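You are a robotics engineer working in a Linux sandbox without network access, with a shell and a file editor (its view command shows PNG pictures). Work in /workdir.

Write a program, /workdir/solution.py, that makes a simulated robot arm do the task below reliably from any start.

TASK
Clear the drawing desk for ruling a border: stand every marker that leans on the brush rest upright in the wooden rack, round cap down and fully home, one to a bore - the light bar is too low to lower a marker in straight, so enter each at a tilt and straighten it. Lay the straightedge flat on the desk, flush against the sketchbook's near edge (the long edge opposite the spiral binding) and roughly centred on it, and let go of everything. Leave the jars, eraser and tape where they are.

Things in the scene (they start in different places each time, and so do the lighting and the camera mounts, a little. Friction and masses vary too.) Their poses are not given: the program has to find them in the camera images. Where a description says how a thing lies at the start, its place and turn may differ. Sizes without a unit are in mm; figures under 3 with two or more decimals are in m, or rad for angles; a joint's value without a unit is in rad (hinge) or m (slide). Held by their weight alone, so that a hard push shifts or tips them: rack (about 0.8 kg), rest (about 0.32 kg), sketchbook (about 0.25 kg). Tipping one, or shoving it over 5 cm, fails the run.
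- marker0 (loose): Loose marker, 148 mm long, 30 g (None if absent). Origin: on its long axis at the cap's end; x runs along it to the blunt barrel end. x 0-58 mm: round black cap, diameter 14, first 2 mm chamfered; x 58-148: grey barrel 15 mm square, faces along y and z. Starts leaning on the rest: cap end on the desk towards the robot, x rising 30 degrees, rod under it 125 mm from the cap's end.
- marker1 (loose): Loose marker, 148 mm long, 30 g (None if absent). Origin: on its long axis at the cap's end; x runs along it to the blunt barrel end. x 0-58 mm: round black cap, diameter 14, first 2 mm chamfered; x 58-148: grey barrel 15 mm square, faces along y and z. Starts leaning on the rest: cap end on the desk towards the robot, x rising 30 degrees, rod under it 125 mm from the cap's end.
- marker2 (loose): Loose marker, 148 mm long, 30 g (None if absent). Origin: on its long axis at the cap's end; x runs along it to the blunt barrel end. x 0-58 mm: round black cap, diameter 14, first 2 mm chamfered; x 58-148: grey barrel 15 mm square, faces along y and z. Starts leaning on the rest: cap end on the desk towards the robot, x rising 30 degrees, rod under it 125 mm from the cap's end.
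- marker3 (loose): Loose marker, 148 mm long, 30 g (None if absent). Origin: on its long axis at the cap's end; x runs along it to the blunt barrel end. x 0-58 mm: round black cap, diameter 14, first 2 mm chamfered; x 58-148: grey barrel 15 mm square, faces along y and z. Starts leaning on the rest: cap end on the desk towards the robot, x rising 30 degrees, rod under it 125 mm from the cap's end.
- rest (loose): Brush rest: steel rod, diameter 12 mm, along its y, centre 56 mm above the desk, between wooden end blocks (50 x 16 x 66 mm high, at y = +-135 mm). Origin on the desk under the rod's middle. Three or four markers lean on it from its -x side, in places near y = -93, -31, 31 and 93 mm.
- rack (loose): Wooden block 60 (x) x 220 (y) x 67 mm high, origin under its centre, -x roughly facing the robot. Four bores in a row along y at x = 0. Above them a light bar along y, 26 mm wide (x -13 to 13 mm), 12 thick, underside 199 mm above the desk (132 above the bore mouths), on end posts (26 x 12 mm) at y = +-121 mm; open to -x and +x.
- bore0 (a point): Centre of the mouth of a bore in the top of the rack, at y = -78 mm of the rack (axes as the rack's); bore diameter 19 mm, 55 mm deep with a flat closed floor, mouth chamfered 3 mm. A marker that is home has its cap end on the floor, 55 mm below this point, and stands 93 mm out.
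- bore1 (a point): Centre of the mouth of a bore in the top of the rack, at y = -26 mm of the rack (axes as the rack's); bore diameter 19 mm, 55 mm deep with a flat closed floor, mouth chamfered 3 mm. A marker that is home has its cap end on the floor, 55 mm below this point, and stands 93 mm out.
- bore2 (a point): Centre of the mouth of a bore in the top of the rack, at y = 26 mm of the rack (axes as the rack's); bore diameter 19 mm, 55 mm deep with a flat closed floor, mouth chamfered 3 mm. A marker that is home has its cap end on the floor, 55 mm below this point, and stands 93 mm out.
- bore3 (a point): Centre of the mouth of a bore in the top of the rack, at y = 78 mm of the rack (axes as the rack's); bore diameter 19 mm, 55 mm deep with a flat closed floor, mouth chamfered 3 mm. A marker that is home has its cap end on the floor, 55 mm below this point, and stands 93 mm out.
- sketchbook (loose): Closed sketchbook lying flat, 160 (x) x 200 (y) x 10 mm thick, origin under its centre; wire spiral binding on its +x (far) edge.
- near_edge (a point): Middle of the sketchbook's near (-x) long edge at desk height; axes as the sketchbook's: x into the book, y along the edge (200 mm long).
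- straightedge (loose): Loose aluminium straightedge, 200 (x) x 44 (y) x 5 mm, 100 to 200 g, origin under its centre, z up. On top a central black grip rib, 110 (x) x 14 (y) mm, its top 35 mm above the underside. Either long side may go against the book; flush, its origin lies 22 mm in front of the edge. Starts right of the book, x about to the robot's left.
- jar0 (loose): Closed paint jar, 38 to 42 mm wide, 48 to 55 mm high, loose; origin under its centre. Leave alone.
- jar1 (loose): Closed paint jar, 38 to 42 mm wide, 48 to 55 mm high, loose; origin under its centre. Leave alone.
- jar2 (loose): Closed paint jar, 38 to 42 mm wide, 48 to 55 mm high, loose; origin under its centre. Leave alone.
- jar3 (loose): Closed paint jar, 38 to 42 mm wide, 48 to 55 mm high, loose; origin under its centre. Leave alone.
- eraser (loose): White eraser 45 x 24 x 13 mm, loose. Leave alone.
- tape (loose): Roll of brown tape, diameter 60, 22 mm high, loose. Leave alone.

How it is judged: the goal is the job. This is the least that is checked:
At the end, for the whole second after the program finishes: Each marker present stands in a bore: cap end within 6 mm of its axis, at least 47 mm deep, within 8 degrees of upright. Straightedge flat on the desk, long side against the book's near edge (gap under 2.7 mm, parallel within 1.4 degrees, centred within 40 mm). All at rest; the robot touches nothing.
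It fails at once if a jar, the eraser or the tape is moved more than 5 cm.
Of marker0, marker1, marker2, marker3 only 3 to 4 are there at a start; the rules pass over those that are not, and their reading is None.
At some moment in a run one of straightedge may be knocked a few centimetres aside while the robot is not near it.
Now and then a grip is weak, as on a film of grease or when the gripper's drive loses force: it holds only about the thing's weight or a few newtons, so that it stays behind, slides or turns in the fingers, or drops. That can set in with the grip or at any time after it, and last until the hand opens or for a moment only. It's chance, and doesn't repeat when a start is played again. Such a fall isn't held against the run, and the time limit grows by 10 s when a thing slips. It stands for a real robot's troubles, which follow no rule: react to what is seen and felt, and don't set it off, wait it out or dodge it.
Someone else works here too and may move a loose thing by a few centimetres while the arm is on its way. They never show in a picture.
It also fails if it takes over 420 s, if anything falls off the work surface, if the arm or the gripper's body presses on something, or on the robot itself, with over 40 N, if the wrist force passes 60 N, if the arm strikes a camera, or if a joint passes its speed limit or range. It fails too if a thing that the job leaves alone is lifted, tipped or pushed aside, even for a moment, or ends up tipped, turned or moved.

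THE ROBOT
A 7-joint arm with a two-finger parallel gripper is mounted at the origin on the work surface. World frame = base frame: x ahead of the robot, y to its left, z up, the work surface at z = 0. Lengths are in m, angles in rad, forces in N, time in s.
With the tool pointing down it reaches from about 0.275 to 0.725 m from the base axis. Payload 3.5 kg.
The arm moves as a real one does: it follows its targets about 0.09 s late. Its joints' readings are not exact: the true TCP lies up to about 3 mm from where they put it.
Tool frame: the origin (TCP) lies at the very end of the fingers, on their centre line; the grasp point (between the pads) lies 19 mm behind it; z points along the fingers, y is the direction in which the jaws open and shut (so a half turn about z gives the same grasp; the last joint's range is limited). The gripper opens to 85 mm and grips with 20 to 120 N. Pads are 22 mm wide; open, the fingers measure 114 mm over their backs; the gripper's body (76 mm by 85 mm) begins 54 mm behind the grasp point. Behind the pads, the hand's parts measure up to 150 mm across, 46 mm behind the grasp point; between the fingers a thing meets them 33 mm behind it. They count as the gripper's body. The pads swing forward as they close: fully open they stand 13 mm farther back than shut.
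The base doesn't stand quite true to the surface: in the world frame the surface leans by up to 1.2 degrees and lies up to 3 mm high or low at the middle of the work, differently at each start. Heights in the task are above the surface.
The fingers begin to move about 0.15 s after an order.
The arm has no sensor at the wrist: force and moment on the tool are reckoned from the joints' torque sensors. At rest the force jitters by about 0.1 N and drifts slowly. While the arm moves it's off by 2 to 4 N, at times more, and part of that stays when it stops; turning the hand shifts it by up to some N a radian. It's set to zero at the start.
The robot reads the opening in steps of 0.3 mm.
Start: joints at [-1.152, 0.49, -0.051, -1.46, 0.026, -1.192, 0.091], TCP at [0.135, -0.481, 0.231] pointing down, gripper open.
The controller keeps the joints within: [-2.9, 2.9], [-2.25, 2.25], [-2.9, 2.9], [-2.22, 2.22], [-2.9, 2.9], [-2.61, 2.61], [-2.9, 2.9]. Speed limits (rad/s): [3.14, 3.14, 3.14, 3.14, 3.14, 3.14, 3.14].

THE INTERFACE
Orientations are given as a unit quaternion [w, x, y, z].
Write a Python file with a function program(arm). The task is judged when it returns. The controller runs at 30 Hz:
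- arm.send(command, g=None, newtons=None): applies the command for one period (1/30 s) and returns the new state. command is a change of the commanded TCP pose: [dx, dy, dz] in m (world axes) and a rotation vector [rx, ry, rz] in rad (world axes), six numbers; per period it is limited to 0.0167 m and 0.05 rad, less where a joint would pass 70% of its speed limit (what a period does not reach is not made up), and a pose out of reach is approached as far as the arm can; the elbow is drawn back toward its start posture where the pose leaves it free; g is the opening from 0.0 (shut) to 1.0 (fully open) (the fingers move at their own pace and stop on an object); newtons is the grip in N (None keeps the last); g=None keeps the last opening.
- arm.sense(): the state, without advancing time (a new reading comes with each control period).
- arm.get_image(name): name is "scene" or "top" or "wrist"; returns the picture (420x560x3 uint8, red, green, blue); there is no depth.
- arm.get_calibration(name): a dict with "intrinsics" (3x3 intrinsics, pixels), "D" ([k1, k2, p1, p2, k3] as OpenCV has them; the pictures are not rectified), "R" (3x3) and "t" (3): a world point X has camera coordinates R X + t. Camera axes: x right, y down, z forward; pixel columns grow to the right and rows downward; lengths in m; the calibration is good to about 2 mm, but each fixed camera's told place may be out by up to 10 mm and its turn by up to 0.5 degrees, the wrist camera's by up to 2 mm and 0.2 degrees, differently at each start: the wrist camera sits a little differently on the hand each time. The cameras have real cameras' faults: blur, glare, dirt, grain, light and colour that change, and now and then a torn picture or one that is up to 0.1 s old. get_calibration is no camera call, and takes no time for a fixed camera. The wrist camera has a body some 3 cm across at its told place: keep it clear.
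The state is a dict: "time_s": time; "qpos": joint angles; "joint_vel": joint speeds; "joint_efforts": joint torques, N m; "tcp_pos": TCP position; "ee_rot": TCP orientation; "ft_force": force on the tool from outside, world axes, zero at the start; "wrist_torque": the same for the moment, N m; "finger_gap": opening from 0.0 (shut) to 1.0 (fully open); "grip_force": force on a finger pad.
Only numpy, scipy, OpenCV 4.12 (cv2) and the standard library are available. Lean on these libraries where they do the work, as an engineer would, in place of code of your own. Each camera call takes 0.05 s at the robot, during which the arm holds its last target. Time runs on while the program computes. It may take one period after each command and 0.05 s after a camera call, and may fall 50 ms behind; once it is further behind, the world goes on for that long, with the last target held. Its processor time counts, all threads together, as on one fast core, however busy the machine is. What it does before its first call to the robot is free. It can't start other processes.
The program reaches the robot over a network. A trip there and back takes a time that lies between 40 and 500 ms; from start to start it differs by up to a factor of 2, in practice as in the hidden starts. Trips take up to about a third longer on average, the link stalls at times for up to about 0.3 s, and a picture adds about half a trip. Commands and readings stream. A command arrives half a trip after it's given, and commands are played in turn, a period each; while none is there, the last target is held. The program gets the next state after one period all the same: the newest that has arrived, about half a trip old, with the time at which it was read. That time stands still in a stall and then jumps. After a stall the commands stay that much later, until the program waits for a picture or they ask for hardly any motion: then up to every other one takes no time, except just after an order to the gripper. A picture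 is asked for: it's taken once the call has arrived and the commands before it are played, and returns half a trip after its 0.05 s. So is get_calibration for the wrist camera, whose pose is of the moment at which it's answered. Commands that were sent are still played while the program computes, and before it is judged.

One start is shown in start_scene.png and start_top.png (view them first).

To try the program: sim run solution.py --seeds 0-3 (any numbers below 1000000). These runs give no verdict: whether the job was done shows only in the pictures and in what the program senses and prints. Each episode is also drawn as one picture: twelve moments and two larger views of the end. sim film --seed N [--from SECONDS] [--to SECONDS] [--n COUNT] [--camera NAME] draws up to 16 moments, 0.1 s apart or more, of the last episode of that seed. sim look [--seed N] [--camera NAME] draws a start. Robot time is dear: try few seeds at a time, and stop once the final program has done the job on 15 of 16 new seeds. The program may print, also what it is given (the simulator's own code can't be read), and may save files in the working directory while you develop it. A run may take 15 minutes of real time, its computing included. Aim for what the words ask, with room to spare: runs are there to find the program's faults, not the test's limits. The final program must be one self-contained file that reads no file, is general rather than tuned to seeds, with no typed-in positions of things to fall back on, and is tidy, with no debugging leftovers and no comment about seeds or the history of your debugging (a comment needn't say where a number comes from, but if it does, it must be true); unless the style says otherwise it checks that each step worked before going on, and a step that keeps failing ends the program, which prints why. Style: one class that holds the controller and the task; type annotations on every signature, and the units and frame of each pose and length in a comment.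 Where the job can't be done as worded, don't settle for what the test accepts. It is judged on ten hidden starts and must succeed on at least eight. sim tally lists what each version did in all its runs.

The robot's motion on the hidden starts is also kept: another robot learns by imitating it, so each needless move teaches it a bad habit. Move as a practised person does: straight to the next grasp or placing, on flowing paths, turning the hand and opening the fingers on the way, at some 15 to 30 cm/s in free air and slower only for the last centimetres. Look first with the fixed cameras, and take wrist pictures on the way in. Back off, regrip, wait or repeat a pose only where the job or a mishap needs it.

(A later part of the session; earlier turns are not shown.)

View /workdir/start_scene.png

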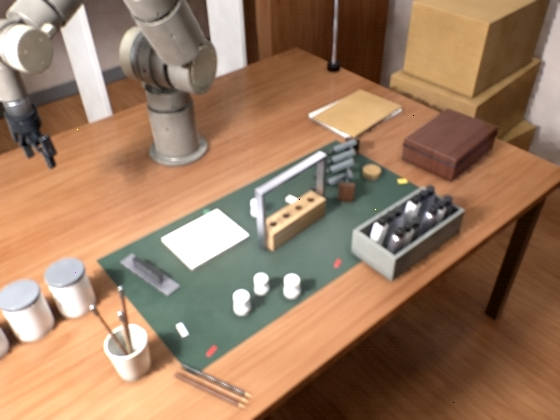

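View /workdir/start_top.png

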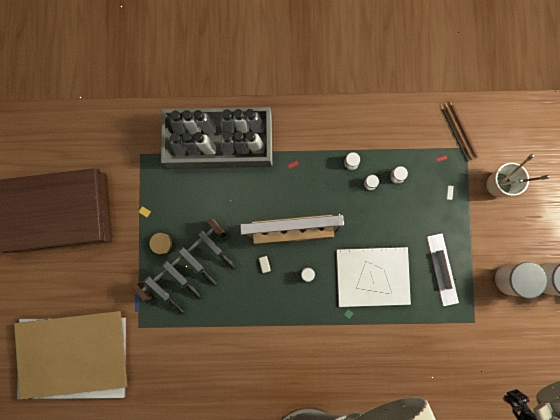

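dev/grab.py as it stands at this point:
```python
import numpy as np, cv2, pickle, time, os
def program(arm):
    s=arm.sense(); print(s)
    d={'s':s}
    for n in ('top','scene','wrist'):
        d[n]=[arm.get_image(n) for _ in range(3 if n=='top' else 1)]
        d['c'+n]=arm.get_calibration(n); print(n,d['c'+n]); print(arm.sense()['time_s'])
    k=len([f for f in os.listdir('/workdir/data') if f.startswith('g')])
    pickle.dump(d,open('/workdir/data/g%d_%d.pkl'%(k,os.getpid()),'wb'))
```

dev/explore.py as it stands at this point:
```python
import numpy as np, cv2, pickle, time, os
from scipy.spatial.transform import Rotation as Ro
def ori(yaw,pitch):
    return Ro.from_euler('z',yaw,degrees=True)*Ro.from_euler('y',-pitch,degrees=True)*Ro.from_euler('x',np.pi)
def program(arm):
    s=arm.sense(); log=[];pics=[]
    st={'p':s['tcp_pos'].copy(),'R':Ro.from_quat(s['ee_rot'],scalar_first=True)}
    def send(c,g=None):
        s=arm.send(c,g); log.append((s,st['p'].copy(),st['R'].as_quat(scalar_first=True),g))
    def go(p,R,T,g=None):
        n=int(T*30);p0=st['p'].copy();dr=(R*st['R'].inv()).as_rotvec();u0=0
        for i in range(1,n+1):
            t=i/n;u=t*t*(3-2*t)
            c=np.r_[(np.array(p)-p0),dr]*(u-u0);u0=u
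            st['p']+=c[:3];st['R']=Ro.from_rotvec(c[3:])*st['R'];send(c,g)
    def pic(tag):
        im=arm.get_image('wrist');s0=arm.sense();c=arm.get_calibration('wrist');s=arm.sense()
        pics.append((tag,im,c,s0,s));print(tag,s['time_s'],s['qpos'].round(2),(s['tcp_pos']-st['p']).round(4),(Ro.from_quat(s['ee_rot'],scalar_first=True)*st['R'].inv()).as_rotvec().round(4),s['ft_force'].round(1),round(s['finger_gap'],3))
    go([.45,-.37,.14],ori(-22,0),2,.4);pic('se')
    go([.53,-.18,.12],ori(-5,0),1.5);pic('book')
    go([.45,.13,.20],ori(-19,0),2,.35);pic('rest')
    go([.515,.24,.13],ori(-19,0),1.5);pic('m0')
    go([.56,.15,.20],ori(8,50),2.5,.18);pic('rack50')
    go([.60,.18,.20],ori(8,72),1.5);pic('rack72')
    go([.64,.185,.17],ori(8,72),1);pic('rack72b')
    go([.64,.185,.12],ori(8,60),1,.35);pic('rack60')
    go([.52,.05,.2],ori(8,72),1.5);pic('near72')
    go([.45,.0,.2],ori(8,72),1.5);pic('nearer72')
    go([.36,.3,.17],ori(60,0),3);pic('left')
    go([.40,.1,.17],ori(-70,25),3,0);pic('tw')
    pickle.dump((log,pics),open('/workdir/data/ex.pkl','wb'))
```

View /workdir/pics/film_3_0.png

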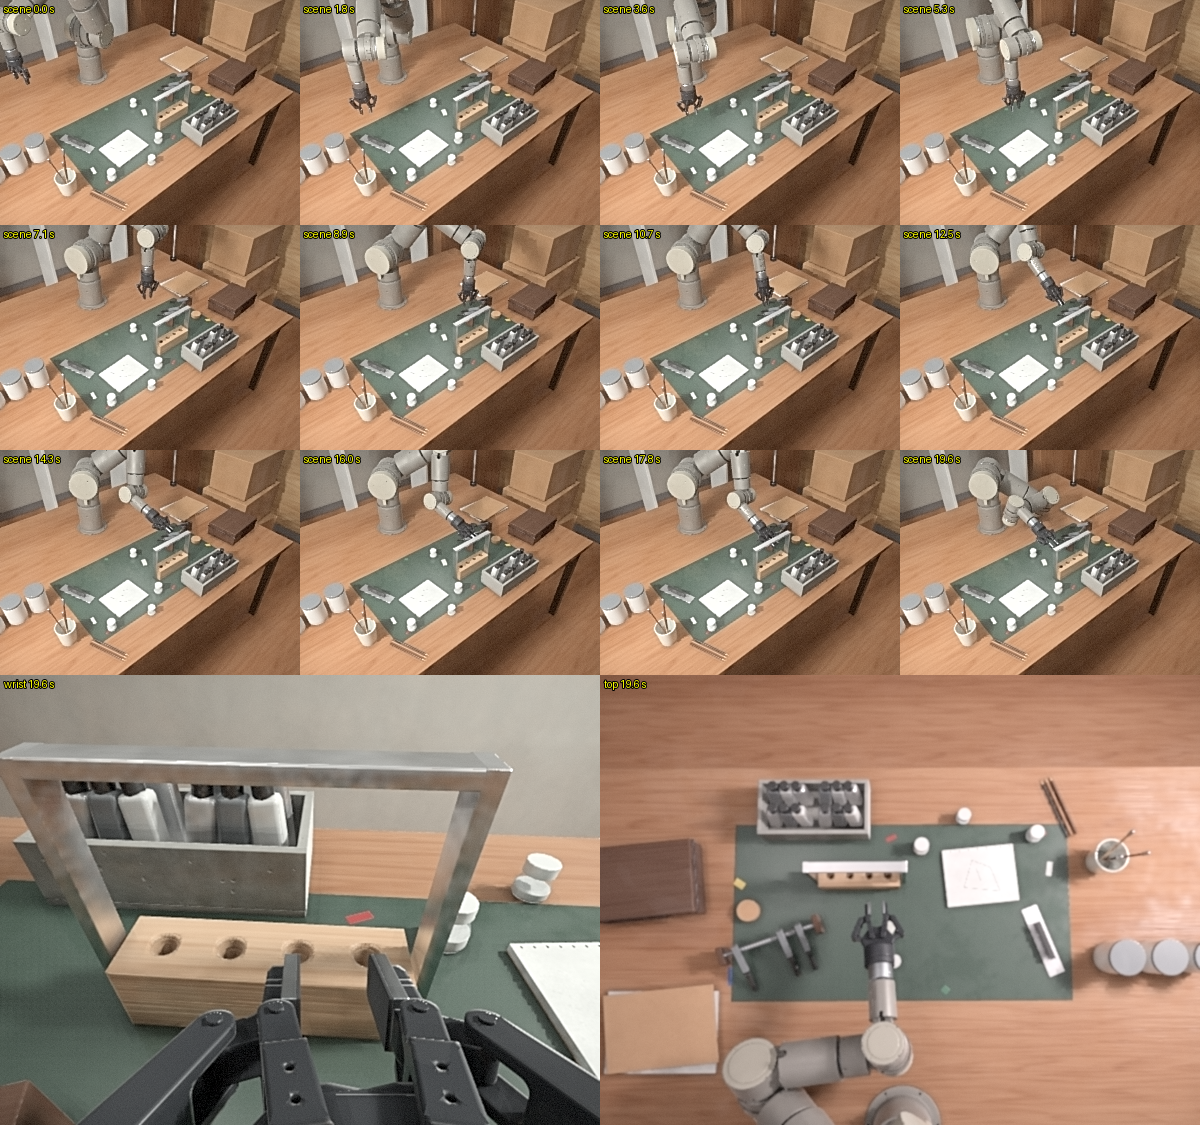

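```bash
cd /workdir; sed -i "/near72/d;s/go(\[.45,.0,.2\].*$/go([.55,.15,.22],ori(8,45),1.5);pic('back45')/;s/go(\[.64,.185,.12\],ori(8,60),1,.35)/go([.655,.185,.12],ori(8,60),1,.35)/" dev/explore.py
sed -i "s/pics.append((tag,im,c,s0,s));/pics.append((tag,im,c,s0,s));pickle.dump((log,pics),open('\/workdir\/data\/ex.pkl','wb'));/" dev/explore.py
sim run dev/explore.py --seeds 1; python3 - <<'E'
import pickle,cv2,numpy as np
log,p=pickle.load(open('/workdir/data/ex.pkl','rb'))
ims=[x[1][...,::-1] for x in p];ims+=[ims[0]*0]*(12-len(ims))
cv2.imwrite('/workdir/pics/a.png',np.vstack([np.hstack(ims[i:i+3]) for i in (0,3,6,9)]))
E
```

View /workdir/pics/a.png

```text
seed 1: ran (28.49 s, 0.05 s of it while the program computed)
  peaks (forces smoothed over 0.04 s; joint_speed as a share of its limit): {'wrist_N': 1.05, 'joint_speed': 0.34}
  printed:
    se 2.4917 [-0.71  0.68  0.19 -1.37 -0.13 -1.09 -0.12] [ 0.0004 -0.0041  0.0061] [-0.0058 -0.0131 -0.0002] [ 1.2  4.2 -0.5] 0.4
    book 4.6083 [-0.33  0.66  0.15 -1.48 -0.11 -0.99 -0.06] [-0.     -0.0047  0.006 ] [-0.0019 -0.0137 -0.0019] [ 0.3  3.5 -0.4] 0.4
    rest 7.2167 [ 0.42  0.42 -0.02 -1.65 -0.   -1.06  0.73] [ 0.0005 -0.0042  0.0064] [-0.0045 -0.0144 -0.0012] [1.8 2.9 0.3] 0.35
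    m0 9.3333 [ 0.51  0.7   0.04 -1.4  -0.05 -1.04  0.9 ] [ 0.0004 -0.0039  0.0059] [-0.0046 -0.0134 -0.0007] [1.3 3.3 0.3] 0.35
    rack50 12.4333 [ 0.98  0.69 -0.58 -2.15  0.11  0.43  0.41] [ 0.0008 -0.0032  0.0076] [ 0.0043 -0.0162  0.001 ] [-2.4  3.8  2.7] 0.18
    rack72 14.5583 [ 0.9   0.96 -0.35 -2.2   0.46  1.12  0.26] [ 0.0004 -0.004   0.006 ] [ 0.0027 -0.0139 -0.0002] [-4.   4.3  0.8] 0.18
    rack72b 16.1583 [ 0.82  1.04 -0.33 -2.08  0.43  1.1   0.25] [ 0.0003 -0.004   0.006 ] [ 0.0027 -0.014  -0.0001] [-5.   3.8  1.1] 0.18
    rack60 17.7417 [ 0.75  0.98 -0.32 -1.98  0.33  0.77  0.21] [ 0.0003 -0.0043  0.0059] [ 0.0023 -0.0138 -0.0006] [-2.7  4.9  1.5] 0.35
    back45 19.8333 [ 0.95  0.54 -0.55 -2.03  0.34  0.11  0.08] [ 0.0002 -0.0042  0.0061] [ 0.0034 -0.014  -0.0007] [-2.1  3.3  0.8] 0.35
    left 23.4417 [ 0.89  0.5  -0.12 -1.65  0.07 -0.98 -0.3 ] [ 0.0005 -0.0042  0.0061] [ 0.0123 -0.0072 -0.0012] [-0.8  6.9  0.9] 0.35
    tw 27.0417 [ 1.19  0.83 -0.74 -1.69  0.11 -0.89  1.76] [ 0.0007 -0.0034  0.0059] [-0.0131 -0.0057  0.0003] [0.1 2.3 1.1] 0.0
seed 1 drawn, picture: /workdir/pics/film_4_1.png
1 run
```

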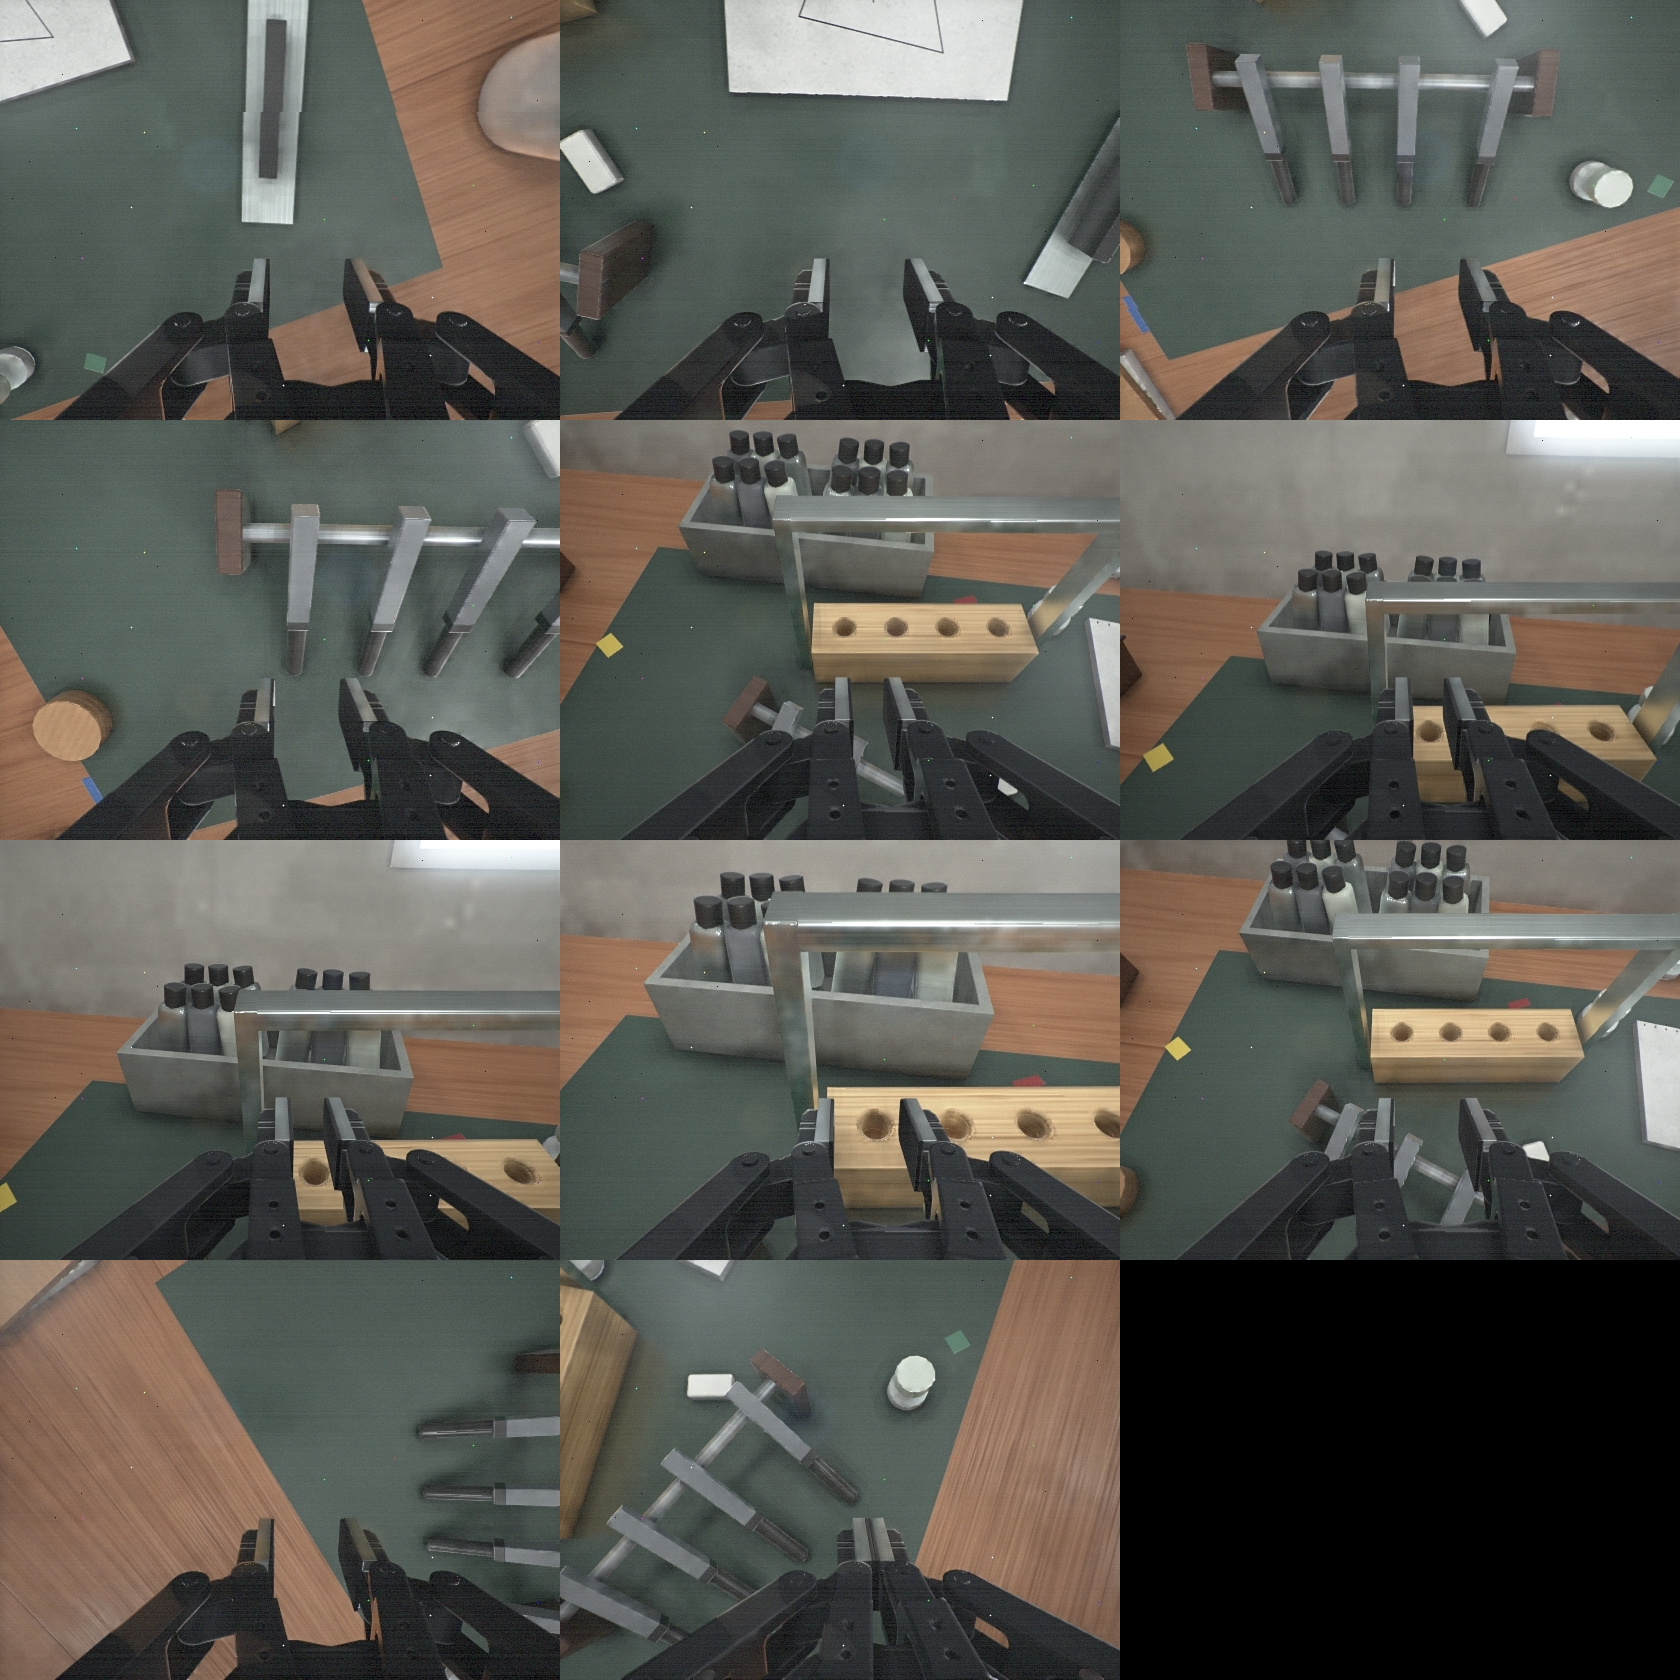

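```bash
cd /workdir; cat > dev/kin.py <<'E'
import pickle,numpy as np
from scipy.spatial.transform import Rotation as Ro
from scipy.optimize import least_squares
np.set_printoptions(precision=4,suppress=True,linewidth=160)
log,pics=pickle.load(open('data/ex.pkl','rb'))
Q=np.array([l[0]['qpos'] for l in log])[::4];P=np.array([l[0]['tcp_pos'] for l in log])[::4];R=Ro.from_quat([l[0]['ee_rot'] for l in log][::4],scalar_first=True)
def fk(Q,x,sg):
    n=len(Q);Rr=Ro.identity(n);p=np.zeros((n,3))
    for i,a in enumerate('zyzyzyz'):
        p=p+Rr.apply([x[i],0,x[7+i]]);Rr=Rr*Ro.from_euler(a,(sg[i]*Q[:,i])[:,None])
    return p+Rr.apply([0,0,x[14]]),Rr*Ro.from_euler('z',x[15])
import itertools
best=[]
for s in itertools.product([1,-1],repeat=5):
    sg=(1,1)+s
    _,Rr=fk(Q,np.zeros(16),sg);e=(Rr.inv()*R);best.append(((e*e.mean().inv()).magnitude().mean(),sg,e.mean().as_rotvec()))
best.sort(key=lambda b:b[0]);print(best[:2]);sg=best[0][1]
def res(x):
    p,Rr=fk(Q,x,sg);return np.r_[(p-P).ravel(),(Rr.inv()*R).as_rotvec().ravel()*.3,1e-3*x[:7],1e-3*x[[7,9,11,13]]]
x0=np.zeros(16);x0[15]=best[0][2][2]
r=least_squares(res,x0);print(r.x,np.abs(r.fun[:-11]).max())
for t,im,c,s0,s in pics:
    Rt=Ro.from_quat(s['ee_rot'],scalar_first=True).as_matrix()
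    print(t,Rt.T@(-c['R'].T@c['t']-s['tcp_pos']),Ro.from_matrix(Rt.T@c['R'].T).as_rotvec(),s['tcp_pos']-s0['tcp_pos'],s['time_s']-s0['time_s'])
for l in log[:100:2]:print(round(l[0]['time_s'],3),l[0]['tcp_pos']-l[1],l[0]['ft_force'],round(l[0]['finger_gap'],3))
E
python3 dev/kin.py
```

```text
[(np.float64(2.249628571022539e-16), (1, 1, 1, -1, 1, -1, 1), array([0.    , 0.    , 3.1416])), (np.float64(0.33102797268452855), (1, 1, 1, -1, -1, -1, 1), array([ 0.0425,  0.1933, -2.9966]))]
[ 0.0077  0.0036 -0.069   0.0716  0.2173 -0.0081  0.0612 -0.      0.4462 -0.      0.592  -0.      0.3986 -0.      0.3881  3.1416] 0.07478375034375498
se [ 0.0801 -0.015  -0.1435] [-0.2455 -0.2446  1.5575] [-0.0008 -0.0007  0.0002] 0.2083999999999997
book [ 0.0801 -0.015  -0.1435] [-0.2455 -0.2446  1.5575] [ 0.0002 -0.0004  0.0002] 0.2665999999999995
rest [ 0.0801 -0.015  -0.1435] [-0.2455 -0.2446  1.5575] [-0.0002 -0.     -0.0007] 0.20000000000000018
m0 [ 0.0801 -0.015  -0.1435] [-0.2455 -0.2446  1.5575] [-0.     -0.     -0.0001] 0.20829999999999949
rack50 [ 0.0801 -0.015  -0.1435] [-0.2455 -0.2446  1.5575] [-0.0003 -0.0015 -0.0004] 0.1999999999999993
rack72 [ 0.08   -0.015  -0.1435] [-0.2455 -0.2446  1.5575] [0.     0.     0.0001] 0.22499999999999964
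rack72b [ 0.0801 -0.015  -0.1435] [-0.2455 -0.2446  1.5575] [-0.      0.     -0.0001] 0.20000000000000107
rack60 [ 0.0801 -0.015  -0.1435] [-0.2455 -0.2446  1.5575] [-0.0001  0.     -0.0002] 0.20000000000000284
back45 [ 0.0801 -0.015  -0.1435] [-0.2455 -0.2446  1.5575] [ 0.0002  0.     -0.0008] 0.20000000000000284
left [ 0.0801 -0.015  -0.1435] [-0.2455 -0.2446  1.5575] [-0.0001 -0.     -0.    ] 0.1999999999999993
tw [ 0.0801 -0.015  -0.1435] [-0.2455 -0.2446  1.5575] [-0.0006 -0.0008  0.0002] 0.24169999999999803
0.0 [-0.0003 -0.0001  0.0001] [0. 0. 0.] 1.001
0.0 [-0.0023 -0.0008  0.0006] [0. 0. 0.] 1.001
0.067 [-0.0063 -0.0022  0.0017] [-0.0654 -0.0917 -0.0523] 1.001
0.142 [-0.0119 -0.0041  0.0033] [-0.2601 -0.1153  0.1579] 1.001
0.2 [-0.0192 -0.0065  0.0052] [-0.2689 -0.056  -0.1398] 1.001
0.258 [-0.0276 -0.0095  0.0076] [-1.3997  0.6846  0.0173] 1.001
0.342 [-0.0338 -0.0134  0.0111] [-0.1182  0.7408  0.1117] 0.884
0.375 [-0.0427 -0.0172  0.0144] [-0.7733  0.4304 -0.7021] 0.831
0.45 [-0.0481 -0.0196  0.0172] [0.4375 1.2549 0.905 ] 0.707
0.542 [-0.0531 -0.0215  0.0194] [-0.9787 -0.7129 -0.2586] 0.545
0.567 [-0.064  -0.0254  0.0225] [-0.1425  0.1389  1.1105] 0.499
0.667 [-0.063  -0.0253  0.0227] [ 0.3349  1.0569 -0.3102] 0.4
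0.742 [-0.0648 -0.026   0.0238] [-0.8073  1.1822  0.1586] 0.4
0.775 [-0.074  -0.0293  0.0268] [ 0.0713  1.4207 -0.3237] 0.4
0.875 [-0.0696 -0.0281  0.0266] [-0.3197  1.7542 -0.0154] 0.4
0.925 [-0.0748 -0.0298  0.028 ] [-0.2537  1.7786 -0.2047] 0.4
1.008 [-0.0721 -0.0288  0.0272] [-0.5285  0.0059  0.0908] 0.4
1.075 [-0.0723 -0.0288  0.0272] [0.4132 2.2049 0.2066] 0.4
1.125 [-0.0758 -0.0299  0.0281] [2.0892 1.7088 0.3578] 0.4
1.2 [-0.0735 -0.0279  0.0266] [0.501  1.6125 0.7518] 0.4
1.25 [-0.0761 -0.0281  0.0267] [0.8449 1.4988 0.6406] 0.4
1.333 [-0.0698 -0.0259  0.025 ] [1.2144 0.704  1.0617] 0.4
1.392 [-0.0685 -0.0256  0.0247] [1.0304 1.651  1.0976] 0.4
1.458 [-0.0646 -0.0245  0.0237] [ 0.0678  2.7477 -0.1366] 0.4
1.542 [-0.0563 -0.0223  0.0214] [2.3261 2.2777 0.4082] 0.4
1.608 [-0.0513 -0.0209  0.0199] [ 1.2619  3.0347 -0.0971] 0.4
1.642 [-0.0519 -0.0212  0.02  ] [0.5258 3.1346 0.7883] 0.4
1.7 [-0.0464 -0.0197  0.0184] [1.1408 2.2015 0.144 ] 0.4
1.8 [-0.033  -0.0156  0.0148] [ 0.7104  3.1891 -0.378 ] 0.4
1.867 [-0.0254 -0.0128  0.0127] [1.518  2.8807 0.6169] 0.4
2.533 [ 0.0002 -0.0045  0.006 ] [ 0.9836  4.0391 -0.6568] 0.4
2.583 [-0.0008 -0.0066  0.0062] [ 1.0321  3.9566 -0.5814] 0.4
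2.65 [-0.0023 -0.0107  0.0067] [ 1.1347  4.1363 -0.3681] 0.4
2.725 [-0.0049 -0.0165  0.0073] [ 0.9638  4.0967 -0.9581] 0.4
2.8 [-0.0084 -0.0239  0.0081] [ 0.7775  4.0479 -0.9162] 0.4
2.858 [-0.0117 -0.0314  0.0091] [ 0.6351  2.9515 -0.4892] 0.4
2.925 [-0.0136 -0.0387  0.0102] [ 0.6594  2.248  -0.1436] 0.4
2.983 [-0.0163 -0.0456  0.0103] [0.6061 1.9936 0.2237] 0.4
3.05 [-0.019  -0.0504  0.0101] [1.8598 2.5539 0.1384] 0.4
3.125 [-0.0206 -0.0536  0.0105] [ 1.5876  2.8716 -0.1873] 0.4
3.192 [-0.0217 -0.0567  0.0112] [ 0.8968  2.0264 -0.0602] 0.4
3.258 [-0.0224 -0.0588  0.0118] [ 1.6009  2.5472 -0.0113] 0.4
3.325 [-0.0229 -0.0601  0.0121] [0.9215 3.3319 0.3547] 0.4
3.383 [-0.0238 -0.0621  0.0124] [0.3716 2.3058 0.7661] 0.4
3.458 [-0.0229 -0.0601  0.0122] [1.1789 2.4834 1.1195] 0.4
3.508 [-0.0237 -0.0619  0.0124] [ 1.2788  4.3735 -0.0815] 0.4
3.592 [-0.0214 -0.0563  0.0119] [ 1.9344  3.4133 -0.644 ] 0.4
3.658 [-0.02   -0.053   0.0116] [ 0.7918  3.8638 -0.3008] 0.4
3.717 [-0.0189 -0.0503  0.0113] [ 1.1327  3.7303 -0.0086] 0.4
3.783 [-0.0168 -0.045   0.0108] [1.2167 4.0083 0.0753] 0.4
```

```bash
cd /workdir; cat > dev/kin2.py <<'E'
import pickle,numpy as np
from scipy.spatial.transform import Rotation as Ro
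np.set_printoptions(precision=4,suppress=True,linewidth=160)
log,pics=pickle.load(open('data/ex.pkl','rb'))
Q=np.array([l[0]['qpos'] for l in log]);P=np.array([l[0]['tcp_pos'] for l in log])
sg=(1,1,1,-1,1,-1,1);Rr=Ro.identity(len(Q));cols=[];names=[]
cols.append(np.tile([0,0,1.],(len(Q),1)));names.append('z0')
for i,a in enumerate('zyzyzyz'):
    Rr=Rr*Ro.from_euler(a,(sg[i]*Q[:,i])[:,None])
    for k in ((0,1) if a=='z' else (0,2)) if i<6 else (0,1):
        cols.append(Rr.apply(np.eye(3)[k]));names.append(f'{i+1}{"xyz"[k]}')
A=np.stack(cols,-1).reshape(-1,len(cols));x=np.linalg.lstsq(A,P.ravel(),rcond=None)[0]
print(dict(zip(names,x.round(4))),np.abs(A@x-P.ravel()).max())
E
python3 dev/kin2.py
```

```text
{'z0': np.float64(0.3447), '1x': np.float64(-0.0), '1y': np.float64(0.1194), '2x': np.float64(0.0), '2z': np.float64(0.4167), '3x': np.float64(0.0), '3y': np.float64(-0.0993), '4x': np.float64(0.0), '4z': np.float64(0.3311), '5x': np.float64(-0.0), '5y': np.float64(-0.0761), '6x': np.float64(-0.0), '6z': np.float64(0.3611), '7x': np.float64(-0.0), '7y': np.float64(-0.0)} 6.661338147750939e-16
```

```bash
cd /workdir; cat > dev/grab.py <<'E'
import numpy as np, cv2, pickle, time, os
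def program(arm):
    d={'s':arm.sense()}
    for n in ('top','scene'):
        d[n]=[arm.get_image(n) for _ in range(2 if n=='top' else 1)]
        d['c'+n]=arm.get_calibration(n)
    f='/workdir/data/h%d.pkl'%int(abs(d['ctop']['t'][0])*1e6); print(f,arm.sense()['time_s'])
    pickle.dump(d,open(f,'wb'))
E
sim run dev/grab.py --seeds 2-17 > dev/grab.log; grep -E "seed|pkl" dev/grab.log | paste - - | awk '{print $2,$(NF-1),$NF}' | tee dev/map.txt
while read s f t; do mv $f data/s$(printf %02d ${s%:}).pkl; done < dev/map.txt; mv data/g0* data/s01.pkl; mv data/g1* data/s00.pkl
python3 - <<'E'
import pickle,cv2,numpy as np,glob
ims=[cv2.resize(pickle.load(open(f,'rb'))['top'][0][115:345,105:495,::-1],None,fx=1.5,fy=1.5,interpolation=cv2.INTER_CUBIC) for f in sorted(glob.glob('data/s*.pkl'))]
cv2.imwrite('/workdir/pics/a.png',np.vstack([np.hstack(ims[i:i+3]) for i in range(0,18,3)]))
E
```

View /workdir/pics/a.png

```text
2: /workdir/data/h187.pkl 1.2667
3: /workdir/data/h14357.pkl 0.9583
4: /workdir/data/h22309.pkl 1.5917
5: /workdir/data/h21010.pkl 1.5167
6: /workdir/data/h7495.pkl 1.5667
7: /workdir/data/h11077.pkl 0.9667
8: /workdir/data/h16975.pkl 1.075
9: /workdir/data/h33155.pkl 1.2083
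10: /workdir/data/h7690.pkl 1.4583
11: /workdir/data/h31658.pkl 1.2083
12: /workdir/data/h12705.pkl 1.0333
13: /workdir/data/h30294.pkl 1.4667
14: /workdir/data/h1033.pkl 1.1917
15: /workdir/data/h24913.pkl 1.3417
16: /workdir/data/h33565.pkl 1.675
17: /workdir/data/h30715.pkl 1.0917
```

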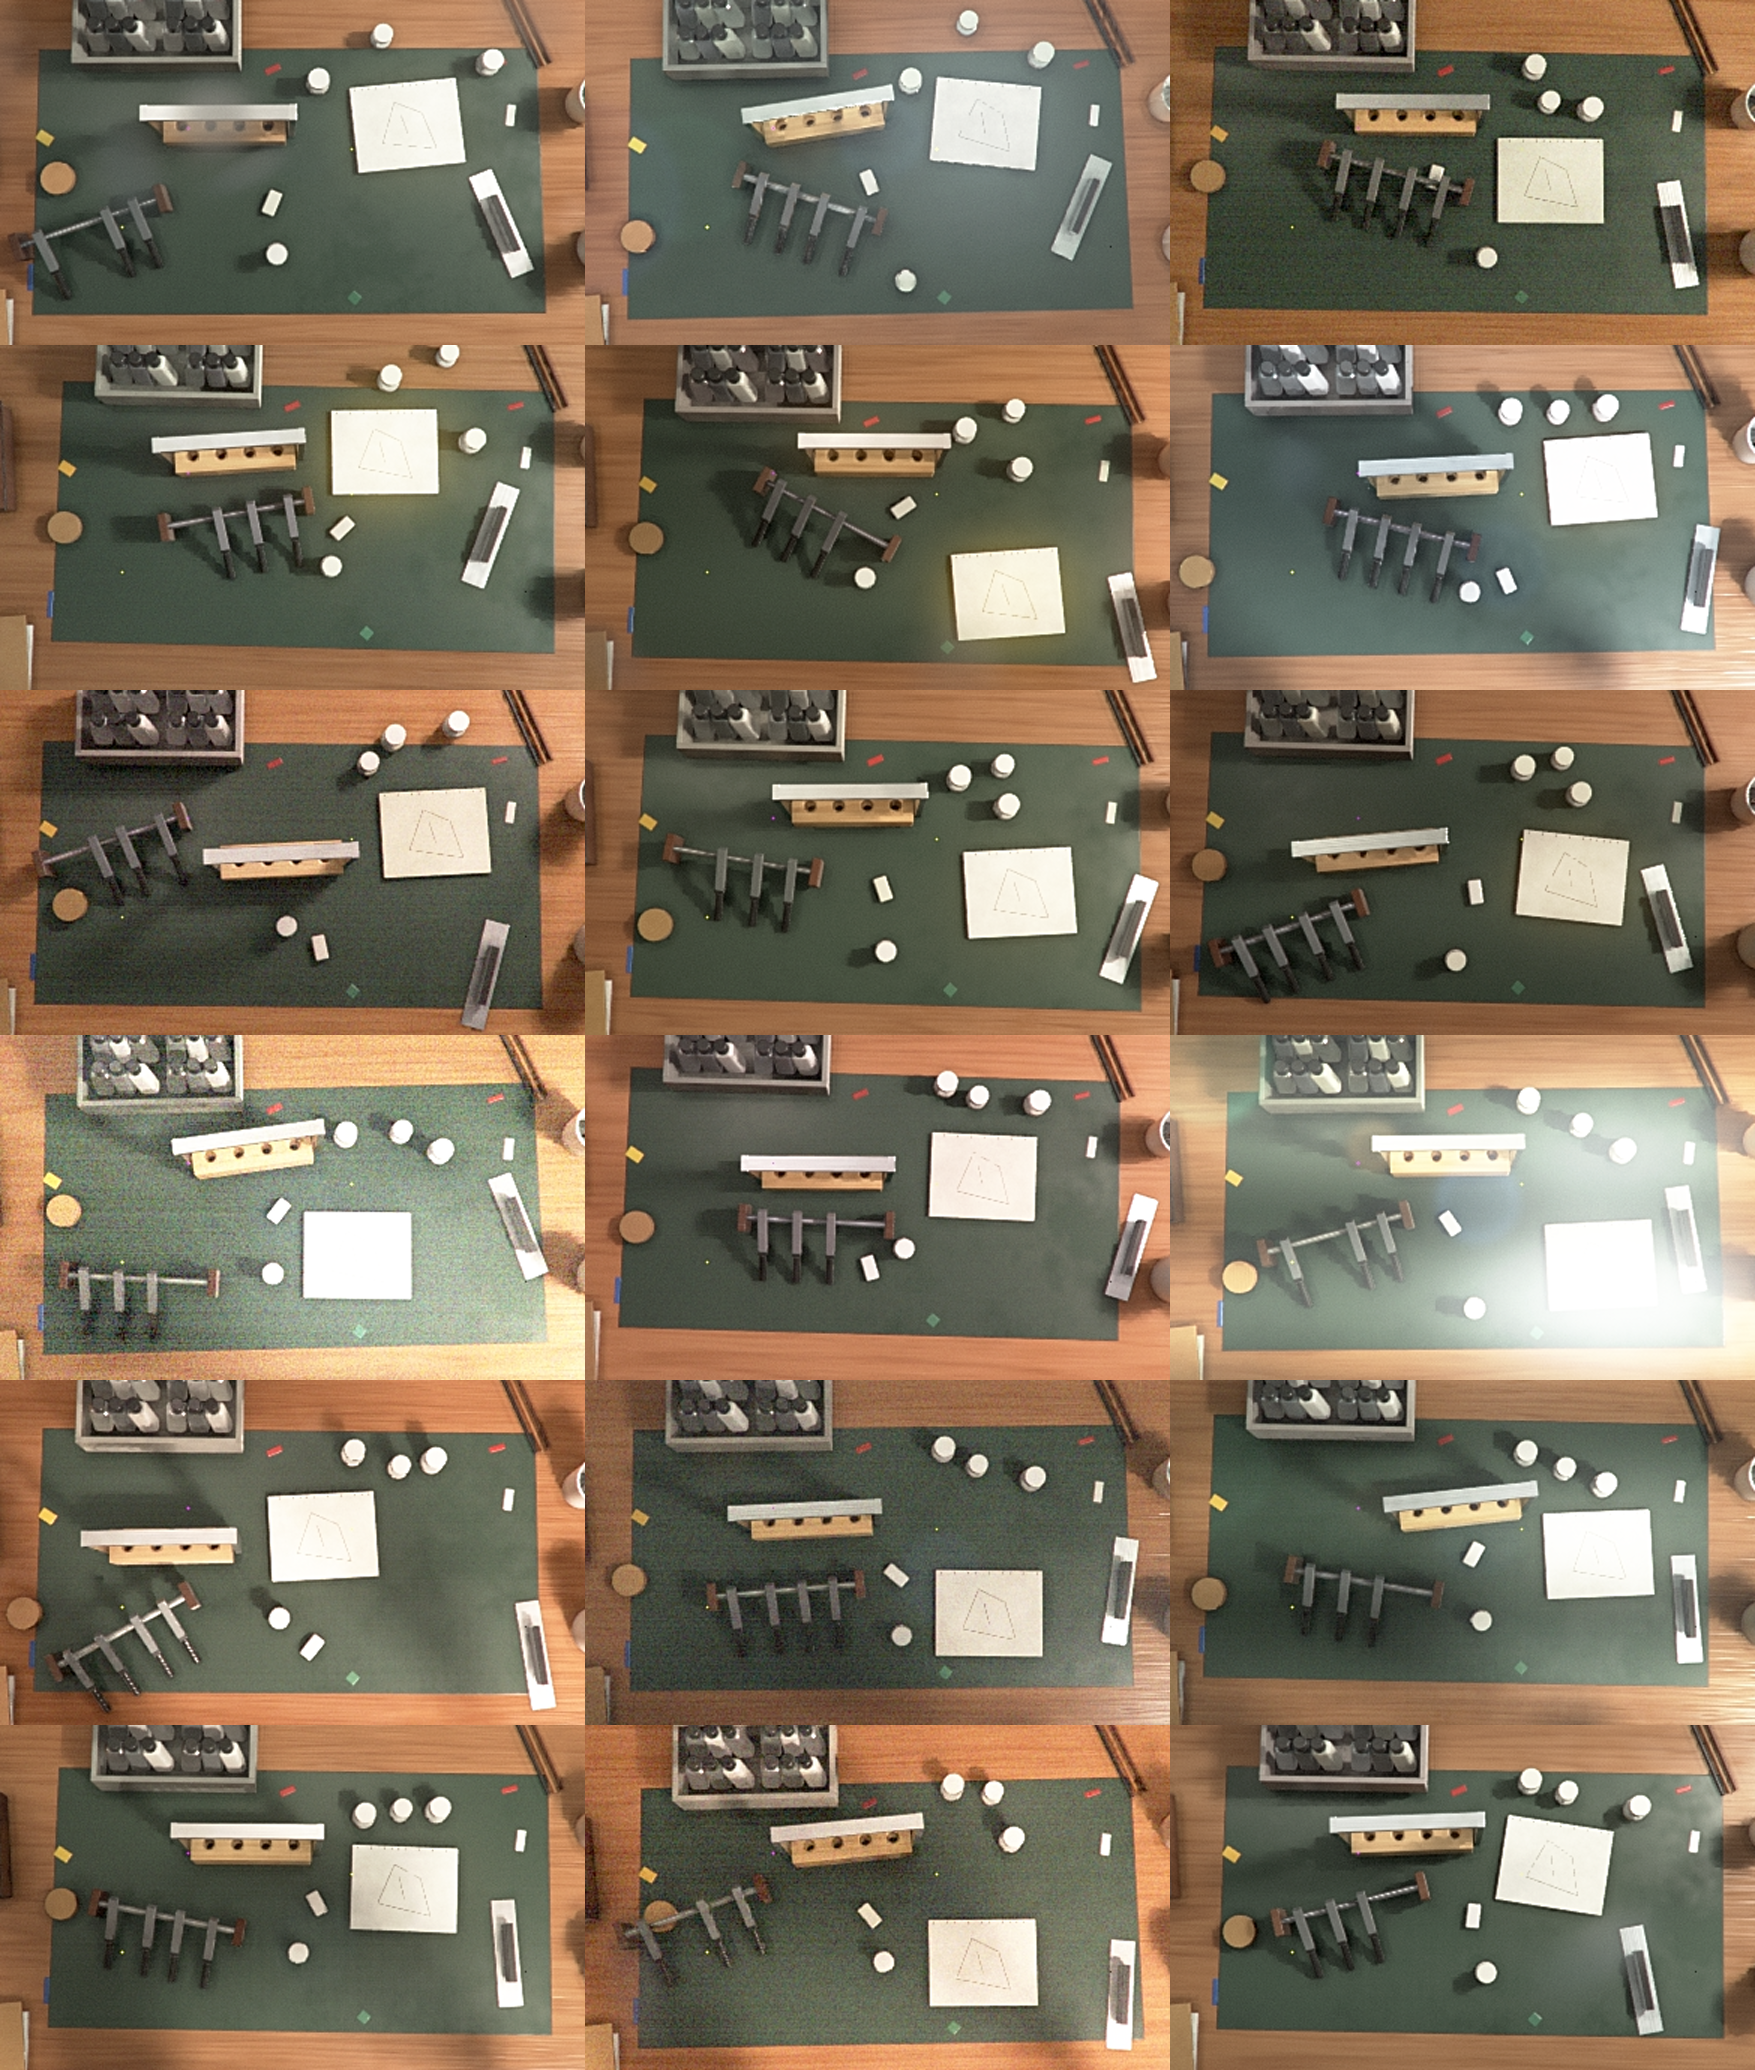

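```bash
cd /workdir; cat > dev/ik.py <<'E'
import pickle,numpy as np
from scipy.spatial.transform import Rotation as Ro
np.set_printoptions(precision=3,suppress=True,linewidth=160)
Q0=np.array([-1.152, 0.49, -0.051, -1.46, 0.026, -1.192, 0.091]);LIM=np.array([2.9,2.25,2.9,2.22,2.9,2.61,2.9])
AX=np.array([[0,0,1],[0,1,0],[0,0,1],[0,-1,0],[0,0,1],[0,-1,0],[0,0,1.]])
OFF=np.array([[0,.1194,.3447],[0,0,.4167],[0,-.0993,0],[0,0,.3311],[0,-.0761,0],[0,0,.3611],[0,0,0]])
def fk(q):
    Rs=Ro.from_rotvec(AX*q[:,None]).as_matrix();R=np.eye(3);p=np.zeros(3);ps=[];ax=[]
    for i in range(7):
        ps.append(p);ax.append(R@AX[i]);R=R@Rs[i];p=p+R@OFF[i]
    ps=np.array(ps);ax=np.array(ax)
    return p,R@np.diag([-1,-1,1.]),np.vstack([np.cross(ax,p-ps).T,ax.T]),ps
def step(q,p,R,k=.02,it=4):
    for i in range(it):
        pp,RR,J,_=fk(q);e=np.r_[p-pp,Ro.from_matrix(R@RR.T).as_rotvec()]
        Ji=J.T@np.linalg.inv(J@J.T+1e-4*np.eye(6));dq=Ji@e
        if i==0:dq+=k*(np.eye(7)-Ji@J)@(Q0-q)
        q=np.clip(q+dq,-LIM,LIM)
    return q
def ori(yaw,pitch):
    return (Ro.from_euler('z',yaw,degrees=True)*Ro.from_euler('y',-pitch,degrees=True)*Ro.from_euler('x',np.pi)).as_matrix()
if __name__=='__main__':
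    log,pics=pickle.load(open('data/ex.pkl','rb'))
    for k in (0,.01,.03,.1,.3):
        q=Q0.copy();E=[]
        for l in log:
            s=l[0];q=step(q,s['tcp_pos'],Ro.from_quat(s['ee_rot'],scalar_first=True).as_matrix(),k);E.append(q-s['qpos'])
        print(k,np.abs(E).max(0),np.abs(E).mean(0))
    for y,yaw,pit in((.0,5,62),(.05,5,62),(.1,5,62),(.17,5,62),(0,-20,62),(.05,8,72),(0,20,62),(-.02,0,62)):
        q=np.array([0.9,0.96,-0.35,-2.,0.46,1.11,0.26]);print(y,yaw,pit)
        for i in range(100):q=step(q,np.array([.7,y,.16]),ori(yaw,pit),.1)
        for i,x in enumerate(np.linspace(.7,.5,101)):
            q=step(q,np.array([x,y,.16]),ori(yaw,pit),.1,12)
            if i%10==0 and i>20:p,_,_,ps=fk(q);print('  ',round(x,3),q,'elbow',ps[2],ps[3],'err',round(np.linalg.norm(p-[x,y,.16]),4))
E
python3 dev/ik.py
```

```text
0 [0.763 1.215 1.941 0.467 2.479 3.195 2.301] [0.16  0.236 0.394 0.086 0.699 0.479 0.756]
0.01 [0.267 0.235 0.373 0.168 0.565 0.15  0.504] [0.119 0.077 0.172 0.07  0.153 0.023 0.169]
0.03 [0.759 0.491 1.042 0.406 0.745 0.15  0.751] [0.231 0.122 0.309 0.114 0.201 0.031 0.245]
0.1 [0.87  0.509 1.154 0.443 0.761 0.129 0.752] [0.302 0.149 0.394 0.135 0.225 0.036 0.291]
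0.3 [0.879 0.504 1.154 0.443 0.756 0.15  0.909] [0.324 0.158 0.419 0.14  0.237 0.039 0.31 ]
0.0 5 62
   0.64 [ 0.125  0.737 -0.047 -2.22  -0.015  0.958  0.038] elbow [0.263 0.153 0.653] [0.272 0.054 0.656] err 0.0375
   0.62 [ 0.269  0.818 -0.224 -2.22  -0.06   1.057  0.186] elbow [0.262 0.196 0.63 ] [0.273 0.098 0.646] err 0.0532
   0.6 [ 0.397  0.922 -0.383 -2.22  -0.086  1.172  0.333] elbow [0.26  0.239 0.597] [0.275 0.145 0.626] err 0.072
   0.58 [ 0.51   1.055 -0.527 -2.22  -0.094  1.308  0.489] elbow [0.258 0.281 0.55 ] [0.279 0.194 0.594] err 0.093
   0.56 [ 0.607  1.24  -0.666 -2.22  -0.081  1.481  0.675] elbow [0.256 0.323 0.48 ] [0.284 0.247 0.538] err 0.1134
   0.54 [ 0.672  1.551 -0.83  -2.22  -0.025  1.737  0.958] elbow [0.252 0.353 0.353] [0.292 0.299 0.426] err 0.1236
   0.52 [ 0.546  2.142 -1.124 -2.22   0.243  2.151  1.528] elbow [0.238 0.284 0.119] [0.301 0.273 0.195] err 0.0917
   0.5 [ 0.359  2.25  -1.223 -2.22   0.453  2.37   1.73 ] elbow [0.262 0.226 0.083] [0.328 0.215 0.156] err 0.0785
0.05 5 62
   0.64 [ 0.198  0.698  0.052 -2.22   0.189  0.909 -0.076] elbow [0.239 0.17  0.664] [0.263 0.073 0.661] err 0.0259
   0.62 [ 0.354  0.765 -0.123 -2.22   0.14   0.977  0.081] elbow [0.229 0.212 0.645] [0.255 0.116 0.654] err 0.0411
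   0.6 [ 0.497  0.851 -0.28  -2.22   0.107  1.058  0.237] elbow [0.219 0.254 0.619] [0.248 0.162 0.64 ] err 0.0597
   0.58 [ 0.625  0.956 -0.418 -2.22   0.089  1.15   0.397] elbow [0.206 0.296 0.585] [0.24  0.209 0.618] err 0.0821
   0.56 [ 0.74   1.086 -0.541 -2.22   0.083  1.258  0.568] elbow [0.192 0.337 0.539] [0.231 0.258 0.584] err 0.1075
   0.54 [ 0.846  1.263 -0.66  -2.22   0.09   1.394  0.774] elbow [0.174 0.376 0.471] [0.221 0.311 0.529] err 0.1339
   0.52 [ 0.928  1.563 -0.803 -2.22   0.12   1.603  1.085] elbow [0.154 0.405 0.348] [0.209 0.363 0.419] err 0.1541
   0.5 [ 0.769  2.235 -1.12  -2.22   0.337  2.053  1.741] elbow [0.153 0.314 0.088] [0.222 0.321 0.158] err 0.1238
0.1 5 62
   0.64 [ 0.211  0.653  0.205 -2.22   0.41   0.875 -0.248] elbow [0.223 0.17  0.676] [0.259 0.078 0.663] err 0.0088
   0.62 [ 0.37   0.697  0.037 -2.22   0.364  0.911 -0.101] elbow [0.206 0.208 0.664] [0.245 0.117 0.662] err 0.0214
   0.6 [ 0.528  0.761 -0.124 -2.22   0.327  0.955  0.053] elbow [0.188 0.248 0.647] [0.23  0.158 0.655] err 0.0357
   0.58 [ 0.673  0.839 -0.265 -2.22   0.302  1.006  0.209] elbow [0.168 0.287 0.623] [0.214 0.201 0.642] err 0.0539
   0.56 [ 0.804  0.928 -0.384 -2.22   0.288  1.062  0.365] elbow [0.145 0.323 0.594] [0.196 0.243 0.624] err 0.0765
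   0.54 [ 0.923  1.025 -0.482 -2.22   0.285  1.122  0.52 ] elbow [0.12  0.356 0.561] [0.176 0.284 0.6  ] err 0.1029
   0.52 [ 1.034  1.132 -0.563 -2.22   0.289  1.184  0.68 ] elbow [0.09  0.385 0.522] [0.151 0.323 0.57 ] err 0.1325
   0.5 [ 1.144  1.254 -0.632 -2.22   0.299  1.249  0.856] elbow [0.055 0.41  0.475] [0.12 0.36 0.53] err 0.165
0.17 5 62
   0.64 [ 0.411  0.678  0.158 -2.108  0.624  0.818 -0.33 ] elbow [0.192 0.214 0.669] [0.242 0.129 0.659] err 0.0
   0.62 [ 0.428  0.663  0.172 -2.165  0.637  0.864 -0.312] elbow [0.184 0.215 0.673] [0.237 0.132 0.663] err 0.0
   0.6 [ 0.451  0.651  0.182 -2.22   0.653  0.909 -0.29 ] elbow [0.175 0.218 0.676] [0.231 0.136 0.665] err 0.0003
   0.58 [ 0.59   0.682  0.056 -2.22   0.64   0.919 -0.181] elbow [0.152 0.245 0.668] [0.211 0.165 0.665] err 0.0117
   0.56 [ 0.747  0.734 -0.085 -2.22   0.628  0.923 -0.05 ] elbow [0.124 0.277 0.654] [0.186 0.2   0.66 ] err 0.0207
   0.54 [ 0.897  0.796 -0.211 -2.22   0.622  0.928  0.085] elbow [0.092 0.307 0.636] [0.159 0.235 0.651] err 0.0325
   0.52 [ 1.036  0.865 -0.315 -2.22   0.622  0.932  0.219] elbow [0.059 0.334 0.615] [0.13  0.268 0.639] err 0.0477
   0.5 [ 1.16   0.93  -0.395 -2.22   0.631  0.934  0.342] elbow [0.024 0.354 0.594] [0.099 0.296 0.624] err 0.0661
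0 -20 62
   0.64 [ 0.452  0.76  -0.097 -1.963  0.956  0.749 -0.34 ] elbow [0.206 0.233 0.647] [0.243 0.141 0.653] err 0.0
   0.62 [ 0.462  0.741 -0.078 -2.028  0.946  0.793 -0.305] elbow [0.199 0.232 0.652] [0.238 0.141 0.657] err 0.0
   0.6 [ 0.473  0.724 -0.06  -2.091  0.941  0.837 -0.271] elbow [0.191 0.232 0.657] [0.233 0.142 0.661] err 0.0
   0.58 [ 0.487  0.71  -0.042 -2.153  0.94   0.881 -0.235] elbow [0.184 0.233 0.661] [0.228 0.144 0.663] err 0.0
   0.56 [ 0.506  0.7   -0.027 -2.212  0.943  0.923 -0.198] elbow [0.177 0.235 0.663] [0.223 0.147 0.665] err 0.0
   0.54 [ 0.63   0.742 -0.134 -2.22   0.936  0.909 -0.089] elbow [0.157 0.262 0.652] [0.207 0.177 0.661] err 0.0105
   0.52 [ 0.794  0.822 -0.281 -2.22   0.92   0.869  0.067] elbow [0.129 0.301 0.628] [0.184 0.221 0.649] err 0.0214
   0.5 [ 0.943  0.913 -0.4   -2.22   0.9    0.833  0.235] elbow [0.097 0.337 0.599] [0.157 0.264 0.63 ] err 0.0391
0.05 8 72
   0.64 [ 0.34   0.999 -0.18  -2.22   0.05   1.372  0.165] elbow [0.291 0.229 0.57 ] [0.314 0.134 0.585] err 0.0305
   0.62 [ 0.471  1.114 -0.326 -2.22   0.078  1.464  0.326] elbow [0.279 0.276 0.529] [0.309 0.186 0.557] err 0.0394
   0.6 [ 0.591  1.26  -0.46  -2.22   0.126  1.562  0.509] elbow [0.263 0.32  0.472] [0.301 0.239 0.514] err 0.0487
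   0.58 [ 0.696  1.442 -0.582 -2.22   0.197  1.663  0.724] elbow [0.241 0.357 0.398] [0.288 0.288 0.452] err 0.0571
   0.56 [ 0.781  1.666 -0.697 -2.22   0.296  1.759  0.979] elbow [0.211 0.377 0.305] [0.269 0.327 0.369] err 0.0631
   0.54 [ 0.836  1.922 -0.805 -2.22   0.424  1.841  1.273] elbow [0.174 0.37  0.201] [0.241 0.342 0.268] err 0.0661
   0.52 [ 0.849  2.189 -0.911 -2.22   0.573  1.901  1.58 ] elbow [0.135 0.334 0.103] [0.211 0.328 0.167] err 0.067
   0.5 [ 0.845  2.25  -0.915 -2.22   0.665  1.959  1.701] elbow [0.126 0.322 0.083] [0.204 0.318 0.144] err 0.074
0 20 62
   0.64 [-0.125  0.761 -0.082 -2.22  -0.587  1.03   0.114] elbow [0.3   0.082 0.646] [ 0.282 -0.015  0.652] err 0.039
   0.62 [-0.005  0.833 -0.257 -2.22  -0.609  1.166  0.189] elbow [0.309 0.118 0.625] [0.291 0.022 0.644] err 0.0478
   0.6 [ 0.099  0.923 -0.413 -2.22  -0.613  1.314  0.257] elbow [0.319 0.152 0.596] [0.304 0.059 0.628] err 0.0589
   0.58 [ 0.187  1.034 -0.553 -2.22  -0.605  1.478  0.322] elbow [0.33  0.184 0.558] [0.319 0.096 0.603] err 0.0715
   0.56 [ 0.257  1.174 -0.682 -2.22  -0.584  1.667  0.39 ] elbow [0.341 0.213 0.506] [0.337 0.133 0.564] err 0.0837
   0.54 [ 0.307  1.37  -0.813 -2.22  -0.54   1.909  0.479] elbow [0.353 0.237 0.428] [0.36  0.168 0.498] err 0.0907
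   0.52 [ 0.305  1.749 -1.003 -2.22  -0.382  2.304  0.703] elbow [0.355 0.237 0.271] [0.386 0.19  0.353] err 0.0765
   0.5 [ 0.07   2.25  -1.331 -2.22   0.324  2.61   1.44 ] elbow [0.315 0.142 0.083] [0.377 0.123 0.158] err 0.0346
-0.02 0 62
   0.64 [ 0.106  0.715  0.006 -2.22   0.125  0.926 -0.026] elbow [0.259 0.148 0.659] [0.27  0.049 0.659] err 0.0297
   0.62 [ 0.255  0.79  -0.172 -2.22   0.071  1.007  0.132] elbow [0.256 0.19  0.638] [0.269 0.092 0.65 ] err 0.046
   0.6 [ 0.388  0.885 -0.331 -2.22   0.034  1.103  0.29 ] elbow [0.253 0.233 0.608] [0.27  0.138 0.633] err 0.0658
   0.58 [ 0.506  1.005 -0.473 -2.22   0.014  1.218  0.453] elbow [0.25  0.275 0.568] [0.272 0.186 0.606] err 0.0888
   0.56 [ 0.609  1.164 -0.605 -2.22   0.009  1.359  0.636] elbow [0.246 0.317 0.51 ] [0.274 0.237 0.562] err 0.1133
   0.54 [ 0.693  1.409 -0.748 -2.22   0.028  1.558  0.883] elbow [0.24  0.355 0.412] [0.278 0.292 0.479] err 0.134
   0.52 [ 0.682  1.904 -0.972 -2.22   0.145  1.912  1.346] elbow [0.23  0.341 0.208] [0.286 0.314 0.286] err 0.1271
   0.5 [ 0.419  2.25  -1.204 -2.22   0.427  2.266  1.768] elbow [0.248 0.241 0.083] [0.315 0.232 0.155] err 0.0929
```

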